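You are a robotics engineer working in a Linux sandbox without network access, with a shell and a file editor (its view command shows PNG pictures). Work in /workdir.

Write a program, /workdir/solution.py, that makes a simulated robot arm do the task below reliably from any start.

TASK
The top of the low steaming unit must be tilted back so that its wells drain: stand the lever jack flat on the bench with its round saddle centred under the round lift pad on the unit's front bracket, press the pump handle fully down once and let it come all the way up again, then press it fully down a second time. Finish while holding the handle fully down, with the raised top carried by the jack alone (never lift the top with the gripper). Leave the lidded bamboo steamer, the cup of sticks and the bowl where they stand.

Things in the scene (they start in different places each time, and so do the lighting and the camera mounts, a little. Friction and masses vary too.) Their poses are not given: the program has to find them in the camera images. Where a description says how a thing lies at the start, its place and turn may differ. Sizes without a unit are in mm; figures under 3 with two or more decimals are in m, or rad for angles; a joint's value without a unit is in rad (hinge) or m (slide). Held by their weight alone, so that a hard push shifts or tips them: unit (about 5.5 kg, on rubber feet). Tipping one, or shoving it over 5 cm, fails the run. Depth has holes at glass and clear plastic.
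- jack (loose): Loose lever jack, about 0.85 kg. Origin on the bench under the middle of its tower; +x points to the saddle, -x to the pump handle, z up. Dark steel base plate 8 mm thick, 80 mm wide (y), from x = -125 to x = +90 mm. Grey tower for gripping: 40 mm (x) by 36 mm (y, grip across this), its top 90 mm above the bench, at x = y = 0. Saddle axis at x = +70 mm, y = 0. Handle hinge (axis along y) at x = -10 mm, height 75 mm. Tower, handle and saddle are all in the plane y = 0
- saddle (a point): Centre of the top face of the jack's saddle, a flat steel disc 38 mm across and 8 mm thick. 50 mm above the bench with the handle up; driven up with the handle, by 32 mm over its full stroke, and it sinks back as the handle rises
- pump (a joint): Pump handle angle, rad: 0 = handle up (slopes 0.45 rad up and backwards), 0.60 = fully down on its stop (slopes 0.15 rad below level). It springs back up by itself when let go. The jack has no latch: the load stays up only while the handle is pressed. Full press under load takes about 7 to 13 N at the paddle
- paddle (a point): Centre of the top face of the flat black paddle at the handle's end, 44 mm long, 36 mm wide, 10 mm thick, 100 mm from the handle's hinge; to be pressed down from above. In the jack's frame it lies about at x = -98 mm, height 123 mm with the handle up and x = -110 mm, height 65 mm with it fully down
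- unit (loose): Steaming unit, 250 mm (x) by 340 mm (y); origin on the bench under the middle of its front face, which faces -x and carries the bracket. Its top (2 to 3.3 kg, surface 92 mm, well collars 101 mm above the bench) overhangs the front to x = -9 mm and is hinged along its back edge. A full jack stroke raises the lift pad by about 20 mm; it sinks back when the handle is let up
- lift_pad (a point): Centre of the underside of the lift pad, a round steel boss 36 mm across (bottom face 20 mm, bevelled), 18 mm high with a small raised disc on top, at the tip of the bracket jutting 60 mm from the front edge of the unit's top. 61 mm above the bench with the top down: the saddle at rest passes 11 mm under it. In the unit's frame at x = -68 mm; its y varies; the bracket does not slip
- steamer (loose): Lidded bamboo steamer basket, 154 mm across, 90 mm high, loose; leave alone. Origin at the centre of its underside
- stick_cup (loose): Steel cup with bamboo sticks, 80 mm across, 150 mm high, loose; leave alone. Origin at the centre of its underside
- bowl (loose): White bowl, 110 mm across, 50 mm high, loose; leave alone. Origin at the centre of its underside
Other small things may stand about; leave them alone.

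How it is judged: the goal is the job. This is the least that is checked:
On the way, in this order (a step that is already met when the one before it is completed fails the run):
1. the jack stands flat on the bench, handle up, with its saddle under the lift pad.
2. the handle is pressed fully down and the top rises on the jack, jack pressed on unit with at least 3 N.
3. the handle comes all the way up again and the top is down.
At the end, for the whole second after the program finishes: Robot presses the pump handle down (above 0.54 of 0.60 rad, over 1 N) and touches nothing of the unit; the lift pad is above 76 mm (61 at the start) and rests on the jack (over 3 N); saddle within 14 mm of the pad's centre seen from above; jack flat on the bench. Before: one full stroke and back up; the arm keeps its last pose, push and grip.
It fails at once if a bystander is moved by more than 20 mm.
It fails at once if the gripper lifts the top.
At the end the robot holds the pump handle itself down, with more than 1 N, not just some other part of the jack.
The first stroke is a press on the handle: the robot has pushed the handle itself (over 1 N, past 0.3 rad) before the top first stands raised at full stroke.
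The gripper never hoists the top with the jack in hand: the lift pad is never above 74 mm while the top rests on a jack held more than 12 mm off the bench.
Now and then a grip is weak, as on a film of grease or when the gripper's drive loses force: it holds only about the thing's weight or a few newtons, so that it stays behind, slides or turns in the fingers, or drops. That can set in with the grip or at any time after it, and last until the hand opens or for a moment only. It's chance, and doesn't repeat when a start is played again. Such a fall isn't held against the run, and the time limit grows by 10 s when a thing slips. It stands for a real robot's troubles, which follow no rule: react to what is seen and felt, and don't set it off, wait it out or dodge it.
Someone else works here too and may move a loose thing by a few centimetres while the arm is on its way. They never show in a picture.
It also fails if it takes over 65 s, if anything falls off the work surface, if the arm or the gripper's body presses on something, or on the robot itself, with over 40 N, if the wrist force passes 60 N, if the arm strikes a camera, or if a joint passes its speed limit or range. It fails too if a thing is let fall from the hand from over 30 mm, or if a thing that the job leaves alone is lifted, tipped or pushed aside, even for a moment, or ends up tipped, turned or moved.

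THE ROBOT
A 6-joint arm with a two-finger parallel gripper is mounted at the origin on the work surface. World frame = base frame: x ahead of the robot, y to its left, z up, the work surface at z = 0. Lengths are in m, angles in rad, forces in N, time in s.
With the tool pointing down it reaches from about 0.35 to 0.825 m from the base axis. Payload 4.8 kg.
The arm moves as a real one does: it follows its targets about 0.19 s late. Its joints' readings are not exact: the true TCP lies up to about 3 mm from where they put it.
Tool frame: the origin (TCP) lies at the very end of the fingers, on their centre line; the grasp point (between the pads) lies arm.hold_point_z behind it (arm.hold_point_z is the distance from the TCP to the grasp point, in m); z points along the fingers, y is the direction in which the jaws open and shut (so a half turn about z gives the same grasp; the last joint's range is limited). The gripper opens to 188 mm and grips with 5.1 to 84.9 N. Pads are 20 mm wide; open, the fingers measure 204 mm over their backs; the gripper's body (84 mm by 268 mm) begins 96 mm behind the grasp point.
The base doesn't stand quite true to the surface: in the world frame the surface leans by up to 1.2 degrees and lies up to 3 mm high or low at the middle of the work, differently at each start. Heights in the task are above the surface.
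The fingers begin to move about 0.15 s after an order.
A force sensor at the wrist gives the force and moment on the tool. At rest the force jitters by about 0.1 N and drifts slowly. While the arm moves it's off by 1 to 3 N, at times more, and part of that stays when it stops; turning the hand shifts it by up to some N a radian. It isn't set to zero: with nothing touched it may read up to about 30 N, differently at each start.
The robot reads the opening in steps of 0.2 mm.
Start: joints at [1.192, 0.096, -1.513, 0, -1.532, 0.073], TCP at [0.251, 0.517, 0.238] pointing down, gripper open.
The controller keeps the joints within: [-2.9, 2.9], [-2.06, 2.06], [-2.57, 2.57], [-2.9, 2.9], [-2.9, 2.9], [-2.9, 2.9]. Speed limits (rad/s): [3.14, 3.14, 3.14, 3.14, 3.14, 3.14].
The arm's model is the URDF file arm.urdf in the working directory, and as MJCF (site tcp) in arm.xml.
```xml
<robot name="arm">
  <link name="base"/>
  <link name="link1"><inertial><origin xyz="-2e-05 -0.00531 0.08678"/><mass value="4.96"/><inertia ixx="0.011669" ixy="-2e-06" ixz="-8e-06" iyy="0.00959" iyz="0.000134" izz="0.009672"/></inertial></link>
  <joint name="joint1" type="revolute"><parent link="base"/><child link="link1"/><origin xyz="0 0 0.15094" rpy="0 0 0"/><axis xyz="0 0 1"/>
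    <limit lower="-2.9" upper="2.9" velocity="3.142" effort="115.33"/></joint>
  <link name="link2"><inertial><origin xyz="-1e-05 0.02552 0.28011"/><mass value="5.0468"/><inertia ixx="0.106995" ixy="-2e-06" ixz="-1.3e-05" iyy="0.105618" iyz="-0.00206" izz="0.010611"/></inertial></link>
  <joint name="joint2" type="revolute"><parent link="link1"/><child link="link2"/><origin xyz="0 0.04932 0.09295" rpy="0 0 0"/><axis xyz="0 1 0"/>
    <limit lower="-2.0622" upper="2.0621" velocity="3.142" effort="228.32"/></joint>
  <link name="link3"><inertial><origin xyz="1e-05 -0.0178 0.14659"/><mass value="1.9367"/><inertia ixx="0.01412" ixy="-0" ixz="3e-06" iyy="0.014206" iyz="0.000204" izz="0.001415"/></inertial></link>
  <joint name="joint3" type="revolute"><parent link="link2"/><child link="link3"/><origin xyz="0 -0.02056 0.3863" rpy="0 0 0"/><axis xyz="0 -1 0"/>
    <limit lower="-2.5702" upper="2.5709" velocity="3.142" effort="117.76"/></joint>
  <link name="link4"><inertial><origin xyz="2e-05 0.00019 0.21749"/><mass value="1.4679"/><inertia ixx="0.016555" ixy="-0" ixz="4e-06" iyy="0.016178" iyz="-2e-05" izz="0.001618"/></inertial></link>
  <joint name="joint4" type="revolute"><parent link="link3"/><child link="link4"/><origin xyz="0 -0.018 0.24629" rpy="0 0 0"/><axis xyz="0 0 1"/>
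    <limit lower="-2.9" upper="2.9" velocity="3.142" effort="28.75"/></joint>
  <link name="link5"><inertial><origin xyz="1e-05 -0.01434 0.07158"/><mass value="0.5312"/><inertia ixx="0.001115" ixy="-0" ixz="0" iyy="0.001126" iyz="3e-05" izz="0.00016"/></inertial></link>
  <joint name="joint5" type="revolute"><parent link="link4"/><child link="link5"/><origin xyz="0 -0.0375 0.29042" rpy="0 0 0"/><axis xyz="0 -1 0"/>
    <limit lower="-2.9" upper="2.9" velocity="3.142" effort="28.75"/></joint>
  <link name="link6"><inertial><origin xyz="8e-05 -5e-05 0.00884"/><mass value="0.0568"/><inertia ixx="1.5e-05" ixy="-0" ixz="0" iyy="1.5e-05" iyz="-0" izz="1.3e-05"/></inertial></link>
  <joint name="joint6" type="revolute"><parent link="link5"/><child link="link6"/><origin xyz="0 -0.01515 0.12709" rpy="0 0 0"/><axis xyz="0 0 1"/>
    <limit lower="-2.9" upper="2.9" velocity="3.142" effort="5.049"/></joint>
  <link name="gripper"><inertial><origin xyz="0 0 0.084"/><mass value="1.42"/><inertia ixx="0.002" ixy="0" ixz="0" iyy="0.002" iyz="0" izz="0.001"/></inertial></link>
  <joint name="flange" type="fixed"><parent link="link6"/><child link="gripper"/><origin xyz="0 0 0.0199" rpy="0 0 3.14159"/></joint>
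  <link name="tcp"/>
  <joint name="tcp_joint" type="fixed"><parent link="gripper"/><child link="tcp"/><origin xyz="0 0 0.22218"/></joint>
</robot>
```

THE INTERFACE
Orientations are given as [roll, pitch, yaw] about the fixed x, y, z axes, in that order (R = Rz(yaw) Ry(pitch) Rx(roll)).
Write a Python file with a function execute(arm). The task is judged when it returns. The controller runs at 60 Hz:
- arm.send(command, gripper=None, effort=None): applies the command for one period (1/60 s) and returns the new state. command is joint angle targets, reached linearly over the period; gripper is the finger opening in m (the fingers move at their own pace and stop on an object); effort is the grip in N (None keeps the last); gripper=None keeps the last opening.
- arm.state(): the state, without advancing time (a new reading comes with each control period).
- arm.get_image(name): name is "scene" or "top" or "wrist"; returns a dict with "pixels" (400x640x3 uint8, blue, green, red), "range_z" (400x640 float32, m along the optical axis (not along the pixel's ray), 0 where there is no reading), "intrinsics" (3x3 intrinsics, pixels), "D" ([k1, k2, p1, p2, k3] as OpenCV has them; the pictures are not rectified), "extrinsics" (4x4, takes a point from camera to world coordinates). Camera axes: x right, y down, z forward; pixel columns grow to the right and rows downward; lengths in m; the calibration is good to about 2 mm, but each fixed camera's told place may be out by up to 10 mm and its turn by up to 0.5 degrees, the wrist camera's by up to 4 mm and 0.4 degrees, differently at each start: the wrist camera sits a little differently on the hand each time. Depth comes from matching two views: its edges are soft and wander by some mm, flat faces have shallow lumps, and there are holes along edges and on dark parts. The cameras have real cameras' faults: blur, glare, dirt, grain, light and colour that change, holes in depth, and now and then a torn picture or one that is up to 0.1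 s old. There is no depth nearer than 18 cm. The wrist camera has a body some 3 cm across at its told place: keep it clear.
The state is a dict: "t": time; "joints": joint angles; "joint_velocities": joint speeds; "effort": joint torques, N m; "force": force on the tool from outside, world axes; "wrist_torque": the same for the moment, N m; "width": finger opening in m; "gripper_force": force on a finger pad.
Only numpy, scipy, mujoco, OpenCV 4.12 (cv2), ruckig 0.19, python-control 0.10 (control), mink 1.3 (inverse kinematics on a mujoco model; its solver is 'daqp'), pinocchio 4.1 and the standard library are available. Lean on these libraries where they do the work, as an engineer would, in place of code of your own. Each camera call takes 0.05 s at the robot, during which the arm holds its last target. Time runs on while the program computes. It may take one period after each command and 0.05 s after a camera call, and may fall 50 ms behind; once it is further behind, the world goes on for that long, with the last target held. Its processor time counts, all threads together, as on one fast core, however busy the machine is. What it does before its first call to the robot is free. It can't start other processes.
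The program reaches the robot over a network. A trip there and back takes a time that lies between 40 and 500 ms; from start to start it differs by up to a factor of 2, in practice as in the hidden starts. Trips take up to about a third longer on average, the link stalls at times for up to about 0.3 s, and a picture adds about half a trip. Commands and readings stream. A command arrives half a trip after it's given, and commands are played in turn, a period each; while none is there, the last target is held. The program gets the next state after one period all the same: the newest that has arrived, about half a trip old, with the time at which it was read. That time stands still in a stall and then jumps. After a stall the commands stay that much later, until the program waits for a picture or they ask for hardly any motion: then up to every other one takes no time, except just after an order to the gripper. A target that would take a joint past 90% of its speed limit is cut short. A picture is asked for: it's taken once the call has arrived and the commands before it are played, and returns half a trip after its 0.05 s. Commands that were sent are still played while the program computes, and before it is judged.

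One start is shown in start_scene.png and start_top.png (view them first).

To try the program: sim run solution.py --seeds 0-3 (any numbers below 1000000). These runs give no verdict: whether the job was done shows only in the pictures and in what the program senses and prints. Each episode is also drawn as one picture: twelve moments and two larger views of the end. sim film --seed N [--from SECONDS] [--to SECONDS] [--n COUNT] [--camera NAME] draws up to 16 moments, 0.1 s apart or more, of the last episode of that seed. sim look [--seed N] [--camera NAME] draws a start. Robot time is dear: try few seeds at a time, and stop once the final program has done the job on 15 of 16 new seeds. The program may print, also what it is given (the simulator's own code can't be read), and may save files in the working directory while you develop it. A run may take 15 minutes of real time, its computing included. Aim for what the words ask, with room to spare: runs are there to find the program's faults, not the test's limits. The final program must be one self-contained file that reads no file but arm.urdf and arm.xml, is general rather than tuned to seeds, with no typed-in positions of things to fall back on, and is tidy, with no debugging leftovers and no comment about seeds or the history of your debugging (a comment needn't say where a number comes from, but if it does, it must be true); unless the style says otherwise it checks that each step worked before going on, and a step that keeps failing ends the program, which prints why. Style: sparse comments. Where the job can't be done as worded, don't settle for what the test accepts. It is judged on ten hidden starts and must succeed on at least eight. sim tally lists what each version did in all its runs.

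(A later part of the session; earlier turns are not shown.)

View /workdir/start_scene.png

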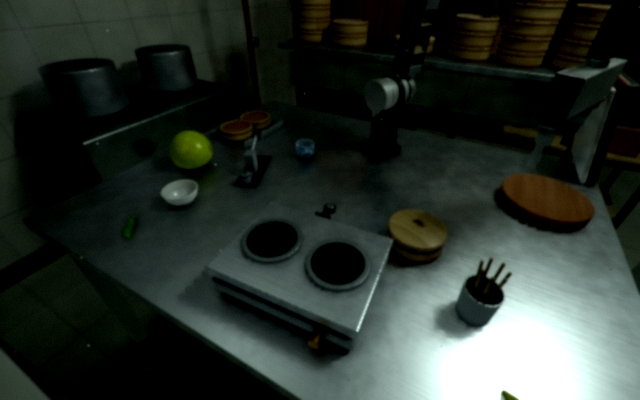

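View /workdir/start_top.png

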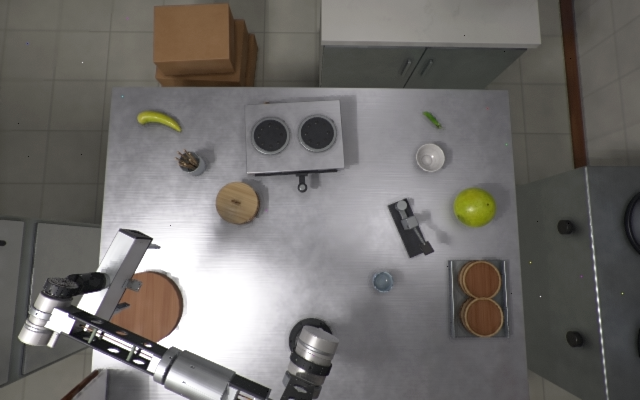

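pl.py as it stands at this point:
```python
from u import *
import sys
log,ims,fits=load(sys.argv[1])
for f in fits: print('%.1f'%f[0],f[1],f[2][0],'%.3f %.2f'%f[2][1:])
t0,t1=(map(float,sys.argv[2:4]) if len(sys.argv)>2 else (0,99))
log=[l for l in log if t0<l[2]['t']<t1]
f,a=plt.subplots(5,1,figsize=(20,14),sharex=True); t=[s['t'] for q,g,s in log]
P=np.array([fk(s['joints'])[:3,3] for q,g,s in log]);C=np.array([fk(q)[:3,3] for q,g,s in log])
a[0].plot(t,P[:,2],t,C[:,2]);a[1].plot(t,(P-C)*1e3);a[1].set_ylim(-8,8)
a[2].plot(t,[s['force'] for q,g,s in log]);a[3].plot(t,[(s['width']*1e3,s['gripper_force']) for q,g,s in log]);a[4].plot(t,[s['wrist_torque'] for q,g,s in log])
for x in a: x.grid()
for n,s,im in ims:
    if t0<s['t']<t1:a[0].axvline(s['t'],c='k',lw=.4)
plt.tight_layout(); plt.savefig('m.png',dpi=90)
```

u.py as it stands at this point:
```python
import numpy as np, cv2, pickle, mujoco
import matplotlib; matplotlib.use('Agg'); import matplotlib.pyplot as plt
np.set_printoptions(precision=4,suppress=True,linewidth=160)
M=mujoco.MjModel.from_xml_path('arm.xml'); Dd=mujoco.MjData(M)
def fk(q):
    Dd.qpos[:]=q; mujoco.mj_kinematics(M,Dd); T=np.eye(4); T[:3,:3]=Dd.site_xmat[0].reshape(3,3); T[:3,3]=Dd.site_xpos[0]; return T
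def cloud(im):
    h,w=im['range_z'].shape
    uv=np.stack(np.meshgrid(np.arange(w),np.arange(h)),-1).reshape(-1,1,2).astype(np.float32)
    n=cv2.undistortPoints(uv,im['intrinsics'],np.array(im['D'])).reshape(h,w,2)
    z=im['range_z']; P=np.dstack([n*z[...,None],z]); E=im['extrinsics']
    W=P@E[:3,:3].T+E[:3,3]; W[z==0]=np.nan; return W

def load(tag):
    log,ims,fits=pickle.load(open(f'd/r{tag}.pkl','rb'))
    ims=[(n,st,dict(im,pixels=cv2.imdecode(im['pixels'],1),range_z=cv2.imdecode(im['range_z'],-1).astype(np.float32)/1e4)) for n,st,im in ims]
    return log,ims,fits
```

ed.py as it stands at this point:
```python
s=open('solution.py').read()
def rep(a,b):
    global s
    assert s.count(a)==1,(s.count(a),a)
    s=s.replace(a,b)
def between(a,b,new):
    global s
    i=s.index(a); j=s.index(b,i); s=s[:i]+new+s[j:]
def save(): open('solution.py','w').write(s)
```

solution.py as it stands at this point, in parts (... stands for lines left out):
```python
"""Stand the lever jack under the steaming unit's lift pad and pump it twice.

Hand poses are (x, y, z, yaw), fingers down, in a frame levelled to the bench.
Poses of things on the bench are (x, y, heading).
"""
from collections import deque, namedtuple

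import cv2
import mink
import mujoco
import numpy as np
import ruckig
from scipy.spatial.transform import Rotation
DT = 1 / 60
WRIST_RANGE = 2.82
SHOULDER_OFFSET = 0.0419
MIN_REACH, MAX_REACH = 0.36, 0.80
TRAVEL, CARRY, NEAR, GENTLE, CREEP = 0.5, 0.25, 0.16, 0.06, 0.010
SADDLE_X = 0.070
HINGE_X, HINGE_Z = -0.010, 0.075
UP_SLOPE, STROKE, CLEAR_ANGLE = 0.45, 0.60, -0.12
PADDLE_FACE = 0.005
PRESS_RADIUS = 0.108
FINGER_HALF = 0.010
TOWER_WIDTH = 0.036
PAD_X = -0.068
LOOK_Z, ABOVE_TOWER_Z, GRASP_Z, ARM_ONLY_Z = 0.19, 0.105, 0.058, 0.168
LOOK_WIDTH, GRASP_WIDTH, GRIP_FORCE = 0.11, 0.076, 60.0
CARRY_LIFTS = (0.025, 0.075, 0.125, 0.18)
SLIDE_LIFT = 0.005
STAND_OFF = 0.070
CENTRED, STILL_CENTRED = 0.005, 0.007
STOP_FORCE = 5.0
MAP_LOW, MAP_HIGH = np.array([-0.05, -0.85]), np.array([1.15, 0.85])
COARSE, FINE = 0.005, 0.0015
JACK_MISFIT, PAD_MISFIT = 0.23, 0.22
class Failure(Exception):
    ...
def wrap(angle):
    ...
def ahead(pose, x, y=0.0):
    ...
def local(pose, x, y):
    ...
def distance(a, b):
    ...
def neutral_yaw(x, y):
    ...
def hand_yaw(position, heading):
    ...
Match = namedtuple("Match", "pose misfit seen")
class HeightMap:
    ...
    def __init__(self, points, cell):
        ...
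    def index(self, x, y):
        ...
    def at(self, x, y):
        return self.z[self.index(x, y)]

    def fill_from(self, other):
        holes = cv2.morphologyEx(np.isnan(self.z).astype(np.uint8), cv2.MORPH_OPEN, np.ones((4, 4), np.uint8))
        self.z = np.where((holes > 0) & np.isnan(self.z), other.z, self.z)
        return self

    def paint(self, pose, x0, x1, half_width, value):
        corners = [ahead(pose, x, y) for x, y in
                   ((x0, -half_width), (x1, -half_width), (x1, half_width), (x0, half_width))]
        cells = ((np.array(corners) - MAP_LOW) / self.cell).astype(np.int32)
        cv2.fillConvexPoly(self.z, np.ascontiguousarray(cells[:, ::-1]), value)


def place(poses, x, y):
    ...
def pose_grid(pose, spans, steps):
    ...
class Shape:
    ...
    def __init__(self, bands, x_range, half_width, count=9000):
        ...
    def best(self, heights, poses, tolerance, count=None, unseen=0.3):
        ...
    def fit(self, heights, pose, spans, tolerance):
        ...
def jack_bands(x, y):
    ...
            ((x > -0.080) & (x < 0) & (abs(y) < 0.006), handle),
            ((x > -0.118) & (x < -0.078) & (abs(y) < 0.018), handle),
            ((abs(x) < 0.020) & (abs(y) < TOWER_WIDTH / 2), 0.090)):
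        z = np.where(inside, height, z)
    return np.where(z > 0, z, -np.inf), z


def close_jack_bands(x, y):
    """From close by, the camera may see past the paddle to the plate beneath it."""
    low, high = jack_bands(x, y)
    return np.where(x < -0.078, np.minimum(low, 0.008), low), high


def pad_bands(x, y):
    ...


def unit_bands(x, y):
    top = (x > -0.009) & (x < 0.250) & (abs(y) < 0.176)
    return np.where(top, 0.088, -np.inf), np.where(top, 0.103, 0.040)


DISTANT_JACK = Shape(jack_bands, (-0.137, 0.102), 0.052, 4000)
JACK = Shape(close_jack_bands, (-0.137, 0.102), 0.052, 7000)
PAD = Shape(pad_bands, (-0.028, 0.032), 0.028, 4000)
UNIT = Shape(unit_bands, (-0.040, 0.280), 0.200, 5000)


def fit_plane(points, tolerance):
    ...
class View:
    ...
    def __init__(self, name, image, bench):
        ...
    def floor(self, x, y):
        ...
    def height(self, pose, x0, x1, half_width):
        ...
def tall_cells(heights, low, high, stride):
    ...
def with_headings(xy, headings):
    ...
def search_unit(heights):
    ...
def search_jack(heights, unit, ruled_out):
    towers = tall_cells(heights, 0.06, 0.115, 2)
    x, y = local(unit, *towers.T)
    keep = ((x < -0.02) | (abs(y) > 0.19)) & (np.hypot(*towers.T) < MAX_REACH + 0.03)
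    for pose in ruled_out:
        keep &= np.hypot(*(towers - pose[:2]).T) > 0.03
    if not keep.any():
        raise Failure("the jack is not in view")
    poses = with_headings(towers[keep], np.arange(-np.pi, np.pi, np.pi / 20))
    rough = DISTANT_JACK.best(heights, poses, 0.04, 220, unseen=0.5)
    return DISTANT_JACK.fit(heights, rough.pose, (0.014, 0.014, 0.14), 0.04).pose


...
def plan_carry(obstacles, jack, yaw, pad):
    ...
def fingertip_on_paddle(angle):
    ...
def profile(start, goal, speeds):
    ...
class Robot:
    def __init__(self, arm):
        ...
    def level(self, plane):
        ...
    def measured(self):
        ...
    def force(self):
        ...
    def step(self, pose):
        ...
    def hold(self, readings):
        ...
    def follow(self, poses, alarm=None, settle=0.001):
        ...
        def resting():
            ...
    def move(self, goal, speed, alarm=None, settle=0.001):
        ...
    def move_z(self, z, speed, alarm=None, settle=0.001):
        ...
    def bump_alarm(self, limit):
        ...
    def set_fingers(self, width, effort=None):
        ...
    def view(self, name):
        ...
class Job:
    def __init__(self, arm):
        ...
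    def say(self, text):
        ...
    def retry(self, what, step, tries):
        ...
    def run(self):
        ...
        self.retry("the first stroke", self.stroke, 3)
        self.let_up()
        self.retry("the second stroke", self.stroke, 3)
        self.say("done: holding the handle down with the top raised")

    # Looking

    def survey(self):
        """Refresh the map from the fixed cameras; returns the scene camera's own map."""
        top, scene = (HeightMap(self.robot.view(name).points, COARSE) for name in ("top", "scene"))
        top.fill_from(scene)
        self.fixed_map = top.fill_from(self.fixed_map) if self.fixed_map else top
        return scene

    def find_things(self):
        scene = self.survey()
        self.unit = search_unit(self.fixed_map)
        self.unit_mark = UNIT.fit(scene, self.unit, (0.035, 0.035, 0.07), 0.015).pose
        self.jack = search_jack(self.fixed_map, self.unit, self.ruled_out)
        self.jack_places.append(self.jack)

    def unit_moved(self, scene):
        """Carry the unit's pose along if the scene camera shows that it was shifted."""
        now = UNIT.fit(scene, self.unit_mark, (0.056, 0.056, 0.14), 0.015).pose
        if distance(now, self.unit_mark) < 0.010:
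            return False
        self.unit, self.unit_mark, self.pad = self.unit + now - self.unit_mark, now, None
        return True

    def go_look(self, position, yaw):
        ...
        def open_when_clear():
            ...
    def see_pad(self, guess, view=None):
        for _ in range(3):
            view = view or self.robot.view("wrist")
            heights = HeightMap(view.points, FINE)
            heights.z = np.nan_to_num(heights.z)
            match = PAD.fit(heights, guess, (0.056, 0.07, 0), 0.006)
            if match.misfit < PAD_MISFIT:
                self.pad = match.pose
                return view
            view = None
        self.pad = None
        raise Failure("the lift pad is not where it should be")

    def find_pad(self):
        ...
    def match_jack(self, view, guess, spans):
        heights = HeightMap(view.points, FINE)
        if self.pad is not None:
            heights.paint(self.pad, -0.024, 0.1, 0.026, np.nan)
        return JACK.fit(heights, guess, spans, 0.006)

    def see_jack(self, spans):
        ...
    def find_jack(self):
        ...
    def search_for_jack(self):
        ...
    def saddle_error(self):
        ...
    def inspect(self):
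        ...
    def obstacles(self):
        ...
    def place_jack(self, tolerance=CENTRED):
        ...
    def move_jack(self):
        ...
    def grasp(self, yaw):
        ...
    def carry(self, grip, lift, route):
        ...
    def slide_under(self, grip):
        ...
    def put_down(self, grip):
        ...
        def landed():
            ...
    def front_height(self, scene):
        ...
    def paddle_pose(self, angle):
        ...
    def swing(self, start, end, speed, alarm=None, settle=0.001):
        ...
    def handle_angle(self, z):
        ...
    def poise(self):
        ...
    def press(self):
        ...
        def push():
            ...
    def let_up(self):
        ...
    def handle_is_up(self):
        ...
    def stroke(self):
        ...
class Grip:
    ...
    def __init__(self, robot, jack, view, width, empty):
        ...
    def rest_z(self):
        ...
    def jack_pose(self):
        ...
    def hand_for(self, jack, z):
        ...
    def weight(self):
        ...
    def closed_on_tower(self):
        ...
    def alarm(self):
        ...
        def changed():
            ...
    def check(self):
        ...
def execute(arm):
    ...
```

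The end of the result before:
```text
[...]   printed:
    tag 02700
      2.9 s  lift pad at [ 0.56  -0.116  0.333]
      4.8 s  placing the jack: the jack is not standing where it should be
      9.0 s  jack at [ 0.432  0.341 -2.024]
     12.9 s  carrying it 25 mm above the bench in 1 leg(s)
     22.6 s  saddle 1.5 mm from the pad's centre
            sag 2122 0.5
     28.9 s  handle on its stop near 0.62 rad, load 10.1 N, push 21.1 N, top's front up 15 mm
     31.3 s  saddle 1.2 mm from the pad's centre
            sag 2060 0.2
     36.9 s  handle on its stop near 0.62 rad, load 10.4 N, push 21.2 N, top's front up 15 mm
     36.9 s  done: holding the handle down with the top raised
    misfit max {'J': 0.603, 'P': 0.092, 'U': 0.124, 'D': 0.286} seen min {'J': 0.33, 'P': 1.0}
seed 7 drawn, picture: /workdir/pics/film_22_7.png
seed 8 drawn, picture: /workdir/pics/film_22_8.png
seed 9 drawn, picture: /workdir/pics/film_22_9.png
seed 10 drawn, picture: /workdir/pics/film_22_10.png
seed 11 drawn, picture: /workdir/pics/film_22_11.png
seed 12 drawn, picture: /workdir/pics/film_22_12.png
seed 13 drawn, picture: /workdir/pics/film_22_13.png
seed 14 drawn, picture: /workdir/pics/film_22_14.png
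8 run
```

```bash
cd /workdir; python pl.py 00112 | grep U; python pl.py 02700 | head -14; cat > off7.py <<'E'
from u import *
import solution as S
f,a=plt.subplots(3,3,figsize=(24,16))
def show(ax,h): ax.imshow(h.z[::-1,::-1],extent=[-.85,.85,-.05,1.15],vmin=0,vmax=.14,cmap='turbo');ax.set_xlim(-.7,.7);ax.set_ylim(.1,1)
for r,tag in enumerate(('02700','00112')):
    log,ims,fits=load(tag)
    B=np.eye(4);p=np.mean([S.View(n,im,B).plane for n,s,im in ims[:2]],0)
    B[:3,:3]=S.Rotation.from_rotvec([p[1],-p[0],0]).as_matrix();B[2,3]=p[2]
    hm=lambda i:S.HeightMap(S.View(ims[i][0],ims[i][2],B).points,S.COARSE)
    if r==0:
        show(a[0,0],hm(2));show(a[0,1],hm(3));show(a[0,2],hm(2).fill_from(hm(3)));a[2,0].imshow(ims[2][2]['pixels'][...,::-1])
    else:
        k=[i for i,x in enumerate(ims) if x[0]=='scene']
        for c in range(3): show(a[1,c],hm(k[c+1]))
        a[2,1].imshow(ims[k[2]][2]['pixels'][...,::-1]);a[2,2].imshow(ims[k[2]][2]['range_z'],vmax=1.5)
plt.tight_layout(); plt.savefig('m.png',dpi=82)
E
python off7.py
```

View /workdir/m.png

```text
0.0 U [ 0.6382 -0.0291 -0.1418] 0.128 0.81
0.0 U [ 0.6535 -0.038  -0.1155] 0.124 0.76
3.9 U [ 0.6552 -0.0224 -0.1368] 0.085 0.78
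7.1 U [ 0.6562 -0.0237 -0.1368] 0.086 0.85
10.2 U [ 0.6556 -0.0216 -0.1368] 0.096 0.81
25.1 U [ 0.6562 -0.0205 -0.139 ] 0.088 0.82
33.9 U [ 0.6572 -0.025  -0.1256] 0.080 0.81
0.0 U [ 0.6279 -0.1046  0.333 ] 0.124 0.85
0.0 U [ 0.6326 -0.0989  0.291 ] 0.086 0.86
0.0 D [0.4234 0.3598 2.0308] 0.286 0.90
2.9 P [ 0.5603 -0.1162  0.333 ] 0.086 1.00
4.8 J [0.4131 0.3643 1.5235] 0.556 0.83
4.8 J [0.4039 0.3696 1.5935] 0.602 0.84
4.8 J [0.4042 0.3684 1.5935] 0.603 0.83
4.8 D [ 0.4311  0.3413 -2.0185] 0.136 0.83
4.8 J [ 0.4312  0.3405 -2.0252] 0.101 0.72
9.0 J [ 0.4324  0.3414 -2.0241] 0.114 0.72
9.0 U [ 0.6337 -0.1003  0.291 ] 0.075 0.84
10.7 J [ 0.4322  0.342  -2.0241] 0.106 0.50
12.3 J [ 0.432   0.3416 -2.0219] 0.122 0.37
12.9 J [ 0.4331  0.3413 -2.0376] 0.124 0.33
```

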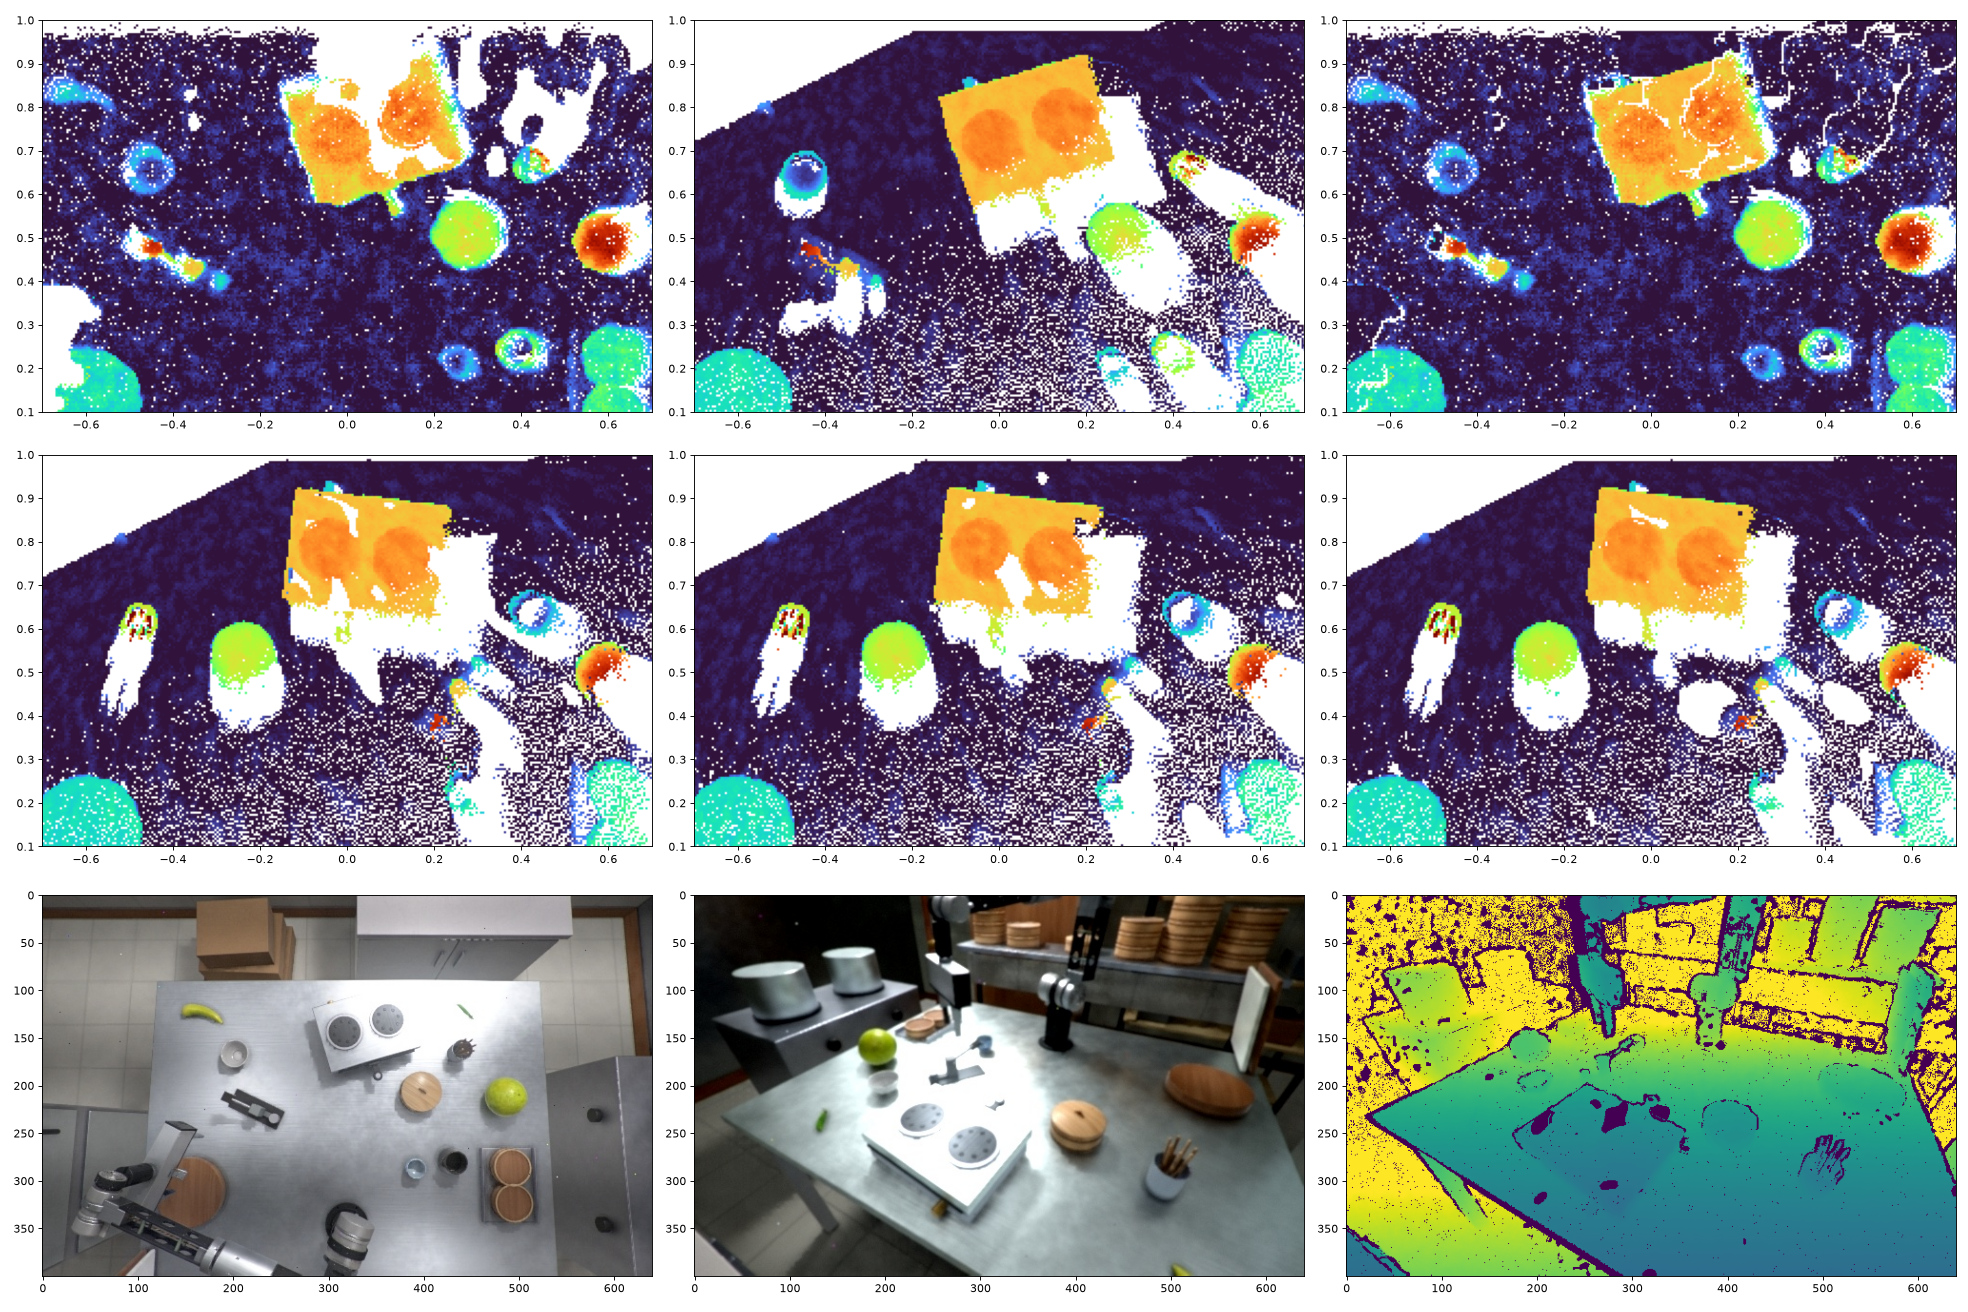

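```bash
cd /workdir; python - <<'E'
from ed import *
rep('''def close_jack_bands''','''def distant_jack_bands(x, y):
    """From afar edges are blurred: only the cores of the high parts, and the space around, count."""
    z = jack_bands(x, y)[1]
    core = ((abs(y) < 0.009) & ((abs(x) < 0.012) | (abs(x - SADDLE_X) < 0.010) | (abs(x + 0.098) < 0.012))
            | (abs(y) < 0.003) & (x > -0.09) & (x < 0))
    around = (abs(y) > 0.040) | (x > 0.108)
    return np.where(core, z - 0.012, -np.inf), np.select([core, around], [z + 0.008, 0.02], np.inf)


def close_jack_bands''')
rep("Shape(jack_bands, (-0.137, 0.102), 0.052, 4000)","Shape(distant_jack_bands, (-0.115, 0.112), 0.043, 5000)")
rep('''    def paint(''','''    def close_holes(self):
        """Give specks their neighbours' height and larger holes the bench's."""
        known = np.nan_to_num(self.z)
        self.z = np.where(np.isnan(self.z), cv2.medianBlur(known, 3), known)
        return self

    def paint(''')
rep('''            heights = HeightMap(view.points, FINE)
            heights.z = np.nan_to_num(heights.z)
            match = PAD.fit(heights, guess''','''            match = PAD.fit(HeightMap(view.points, FINE).close_holes(), guess''')
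rep('''    poses = with_headings(towers[keep], np.arange(-np.pi, np.pi, np.pi / 20))
    rough = DISTANT_JACK.best(heights, poses, 0.04, 220, unseen=0.5)
    return DISTANT_JACK.fit(heights, rough.pose, (0.014, 0.014, 0.14), 0.04).pose''','''    heights = copy.copy(heights).close_holes()
    poses = with_headings(towers[keep], np.arange(-np.pi, np.pi, np.pi / 24))
    rough = DISTANT_JACK.best(heights, poses, 0.03, 160)
    return DISTANT_JACK.fit(heights, rough.pose, (0.014, 0.014, 0.14), 0.03).pose''')
rep("from collections","import copy\nfrom collections")
rep('''    def survey(self):''','''    def survey(self, frames=1):''')
rep('''        top, scene = (HeightMap(self.robot.view(name).points, COARSE) for name in ("top", "scene"))''','''        top, scene = (HeightMap(np.array([self.robot.view(name).points for _ in range(frames)]), COARSE)
                      for name in ("top", "scene"))''')
rep('''        scene = self.survey()
''','''        scene = self.survey(frames=2)
''')
rep("self.unit_mark) < 0.010","self.unit_mark) < 0.012")
save()
E
cat > off8.py <<'E'
from u import *
import solution as S, glob, time
D=S.DISTANT_JACK;print(len(D.x),np.isfinite(D.low).mean())
for f in sorted(glob.glob('d/r*.pkl')):
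    log,ims,fits=load(f[3:-4])
    B=np.eye(4);p=np.mean([S.View(n,im,B).plane for n,s,im in ims[:2]],0)
    B[:3,:3]=S.Rotation.from_rotvec([p[1],-p[0],0]).as_matrix();B[2,3]=p[2]
    hm=lambda n:S.HeightMap(np.array([S.View(n,im,B).points for k,s,im in ims[:4] if k==n]),S.COARSE)
    top,sc=hm('top'),hm('scene');top.fill_from(sc);u=S.search_unit(top);t=time.time();j=S.search_jack(top,u,[]);t=time.time()-t
    j2=S.search_jack(top,u,[j]);j3=S.search_jack(sc,u,[]); h=S.copy.copy(top).close_holes()
    c=lambda p:D.best(h,p[None],.03).misfit
    other=min(c(np.r_[j[:2],j[2]+d]) for d in np.arange(.6,5.7,.1))
    true=[m[0] for t,n,m in fits if n=='J' and m[1]<.2][0]
    mark=S.UNIT.fit(sc,u,(.035,.035,.07),.015).pose
    print(f,j,true,'cost %.2f turned %.2f second %.2f'%(c(j),other,c(j2)),'sceneonly',j3,'%.2f'%t,[round(S.distance(mark,m[0])*1e3) for t,n,m in fits if n=='U' and t>0])
E
python off8.py
```

```text
836 0.48086124401913877
d/r00112.pkl [ 0.4508 -0.2663 -0.6265] [ 0.454  -0.2595 -0.6552] cost 0.01 turned 0.35 second 0.26 sceneonly [ 0.4646 -0.2666 -0.6343] 0.14 [2, 1, 3, 4, 1]
d/r01141.pkl [ 0.535  -0.2041  0.8201] [ 0.5073 -0.2402  0.7865] cost 0.03 turned 0.35 second 0.24 sceneonly [ 0.5206 -0.2133  0.7899] 0.09 [1, 1, 2]
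d/r01173.pkl [0.5134 0.2738 0.1555] [0.5174 0.2777 0.2136] cost 0.01 turned 0.31 second 0.05 sceneonly [0.5154 0.2839 0.1996] 0.09 [4, 2, 3]
d/r01447.pkl [ 0.4793 -0.292   1.1217] [ 0.4788 -0.2917  1.0083] cost 0.02 turned 0.31 second 0.22 sceneonly [ 0.4921 -0.2873  1.0142] 0.08 [4, 3, 1]
d/r01822.pkl [0.4279 0.3462 1.577 ] [0.426  0.3411 1.531 ] cost 0.01 turned 0.33 second 0.05 sceneonly [0.4236 0.3436 1.5708] 0.12 [4, 1, 0]
d/r02147.pkl [ 0.4803  0.3951 -2.7584] [ 0.4445  0.3764 -2.8918] cost 0.03 turned 0.32 second 0.17 sceneonly [ 0.4598  0.3879 -2.9313] 0.09 [3, 5, 1]
d/r02700.pkl [ 0.4324  0.3622 -2.0294] [ 0.4312  0.3405 -2.0252] cost 0.02 turned 0.34 second 0.17 sceneonly [ 0.4219  0.3442 -1.9998] 0.12 [2, 1, 2]
d/r03260.pkl [ 0.5629 -0.2476 -1.7409] [ 0.5655 -0.2406 -1.7536] cost 0.01 turned 0.36 second 0.06 sceneonly [ 0.572  -0.2433 -1.7039] 0.10 [1, 3, 1]
```

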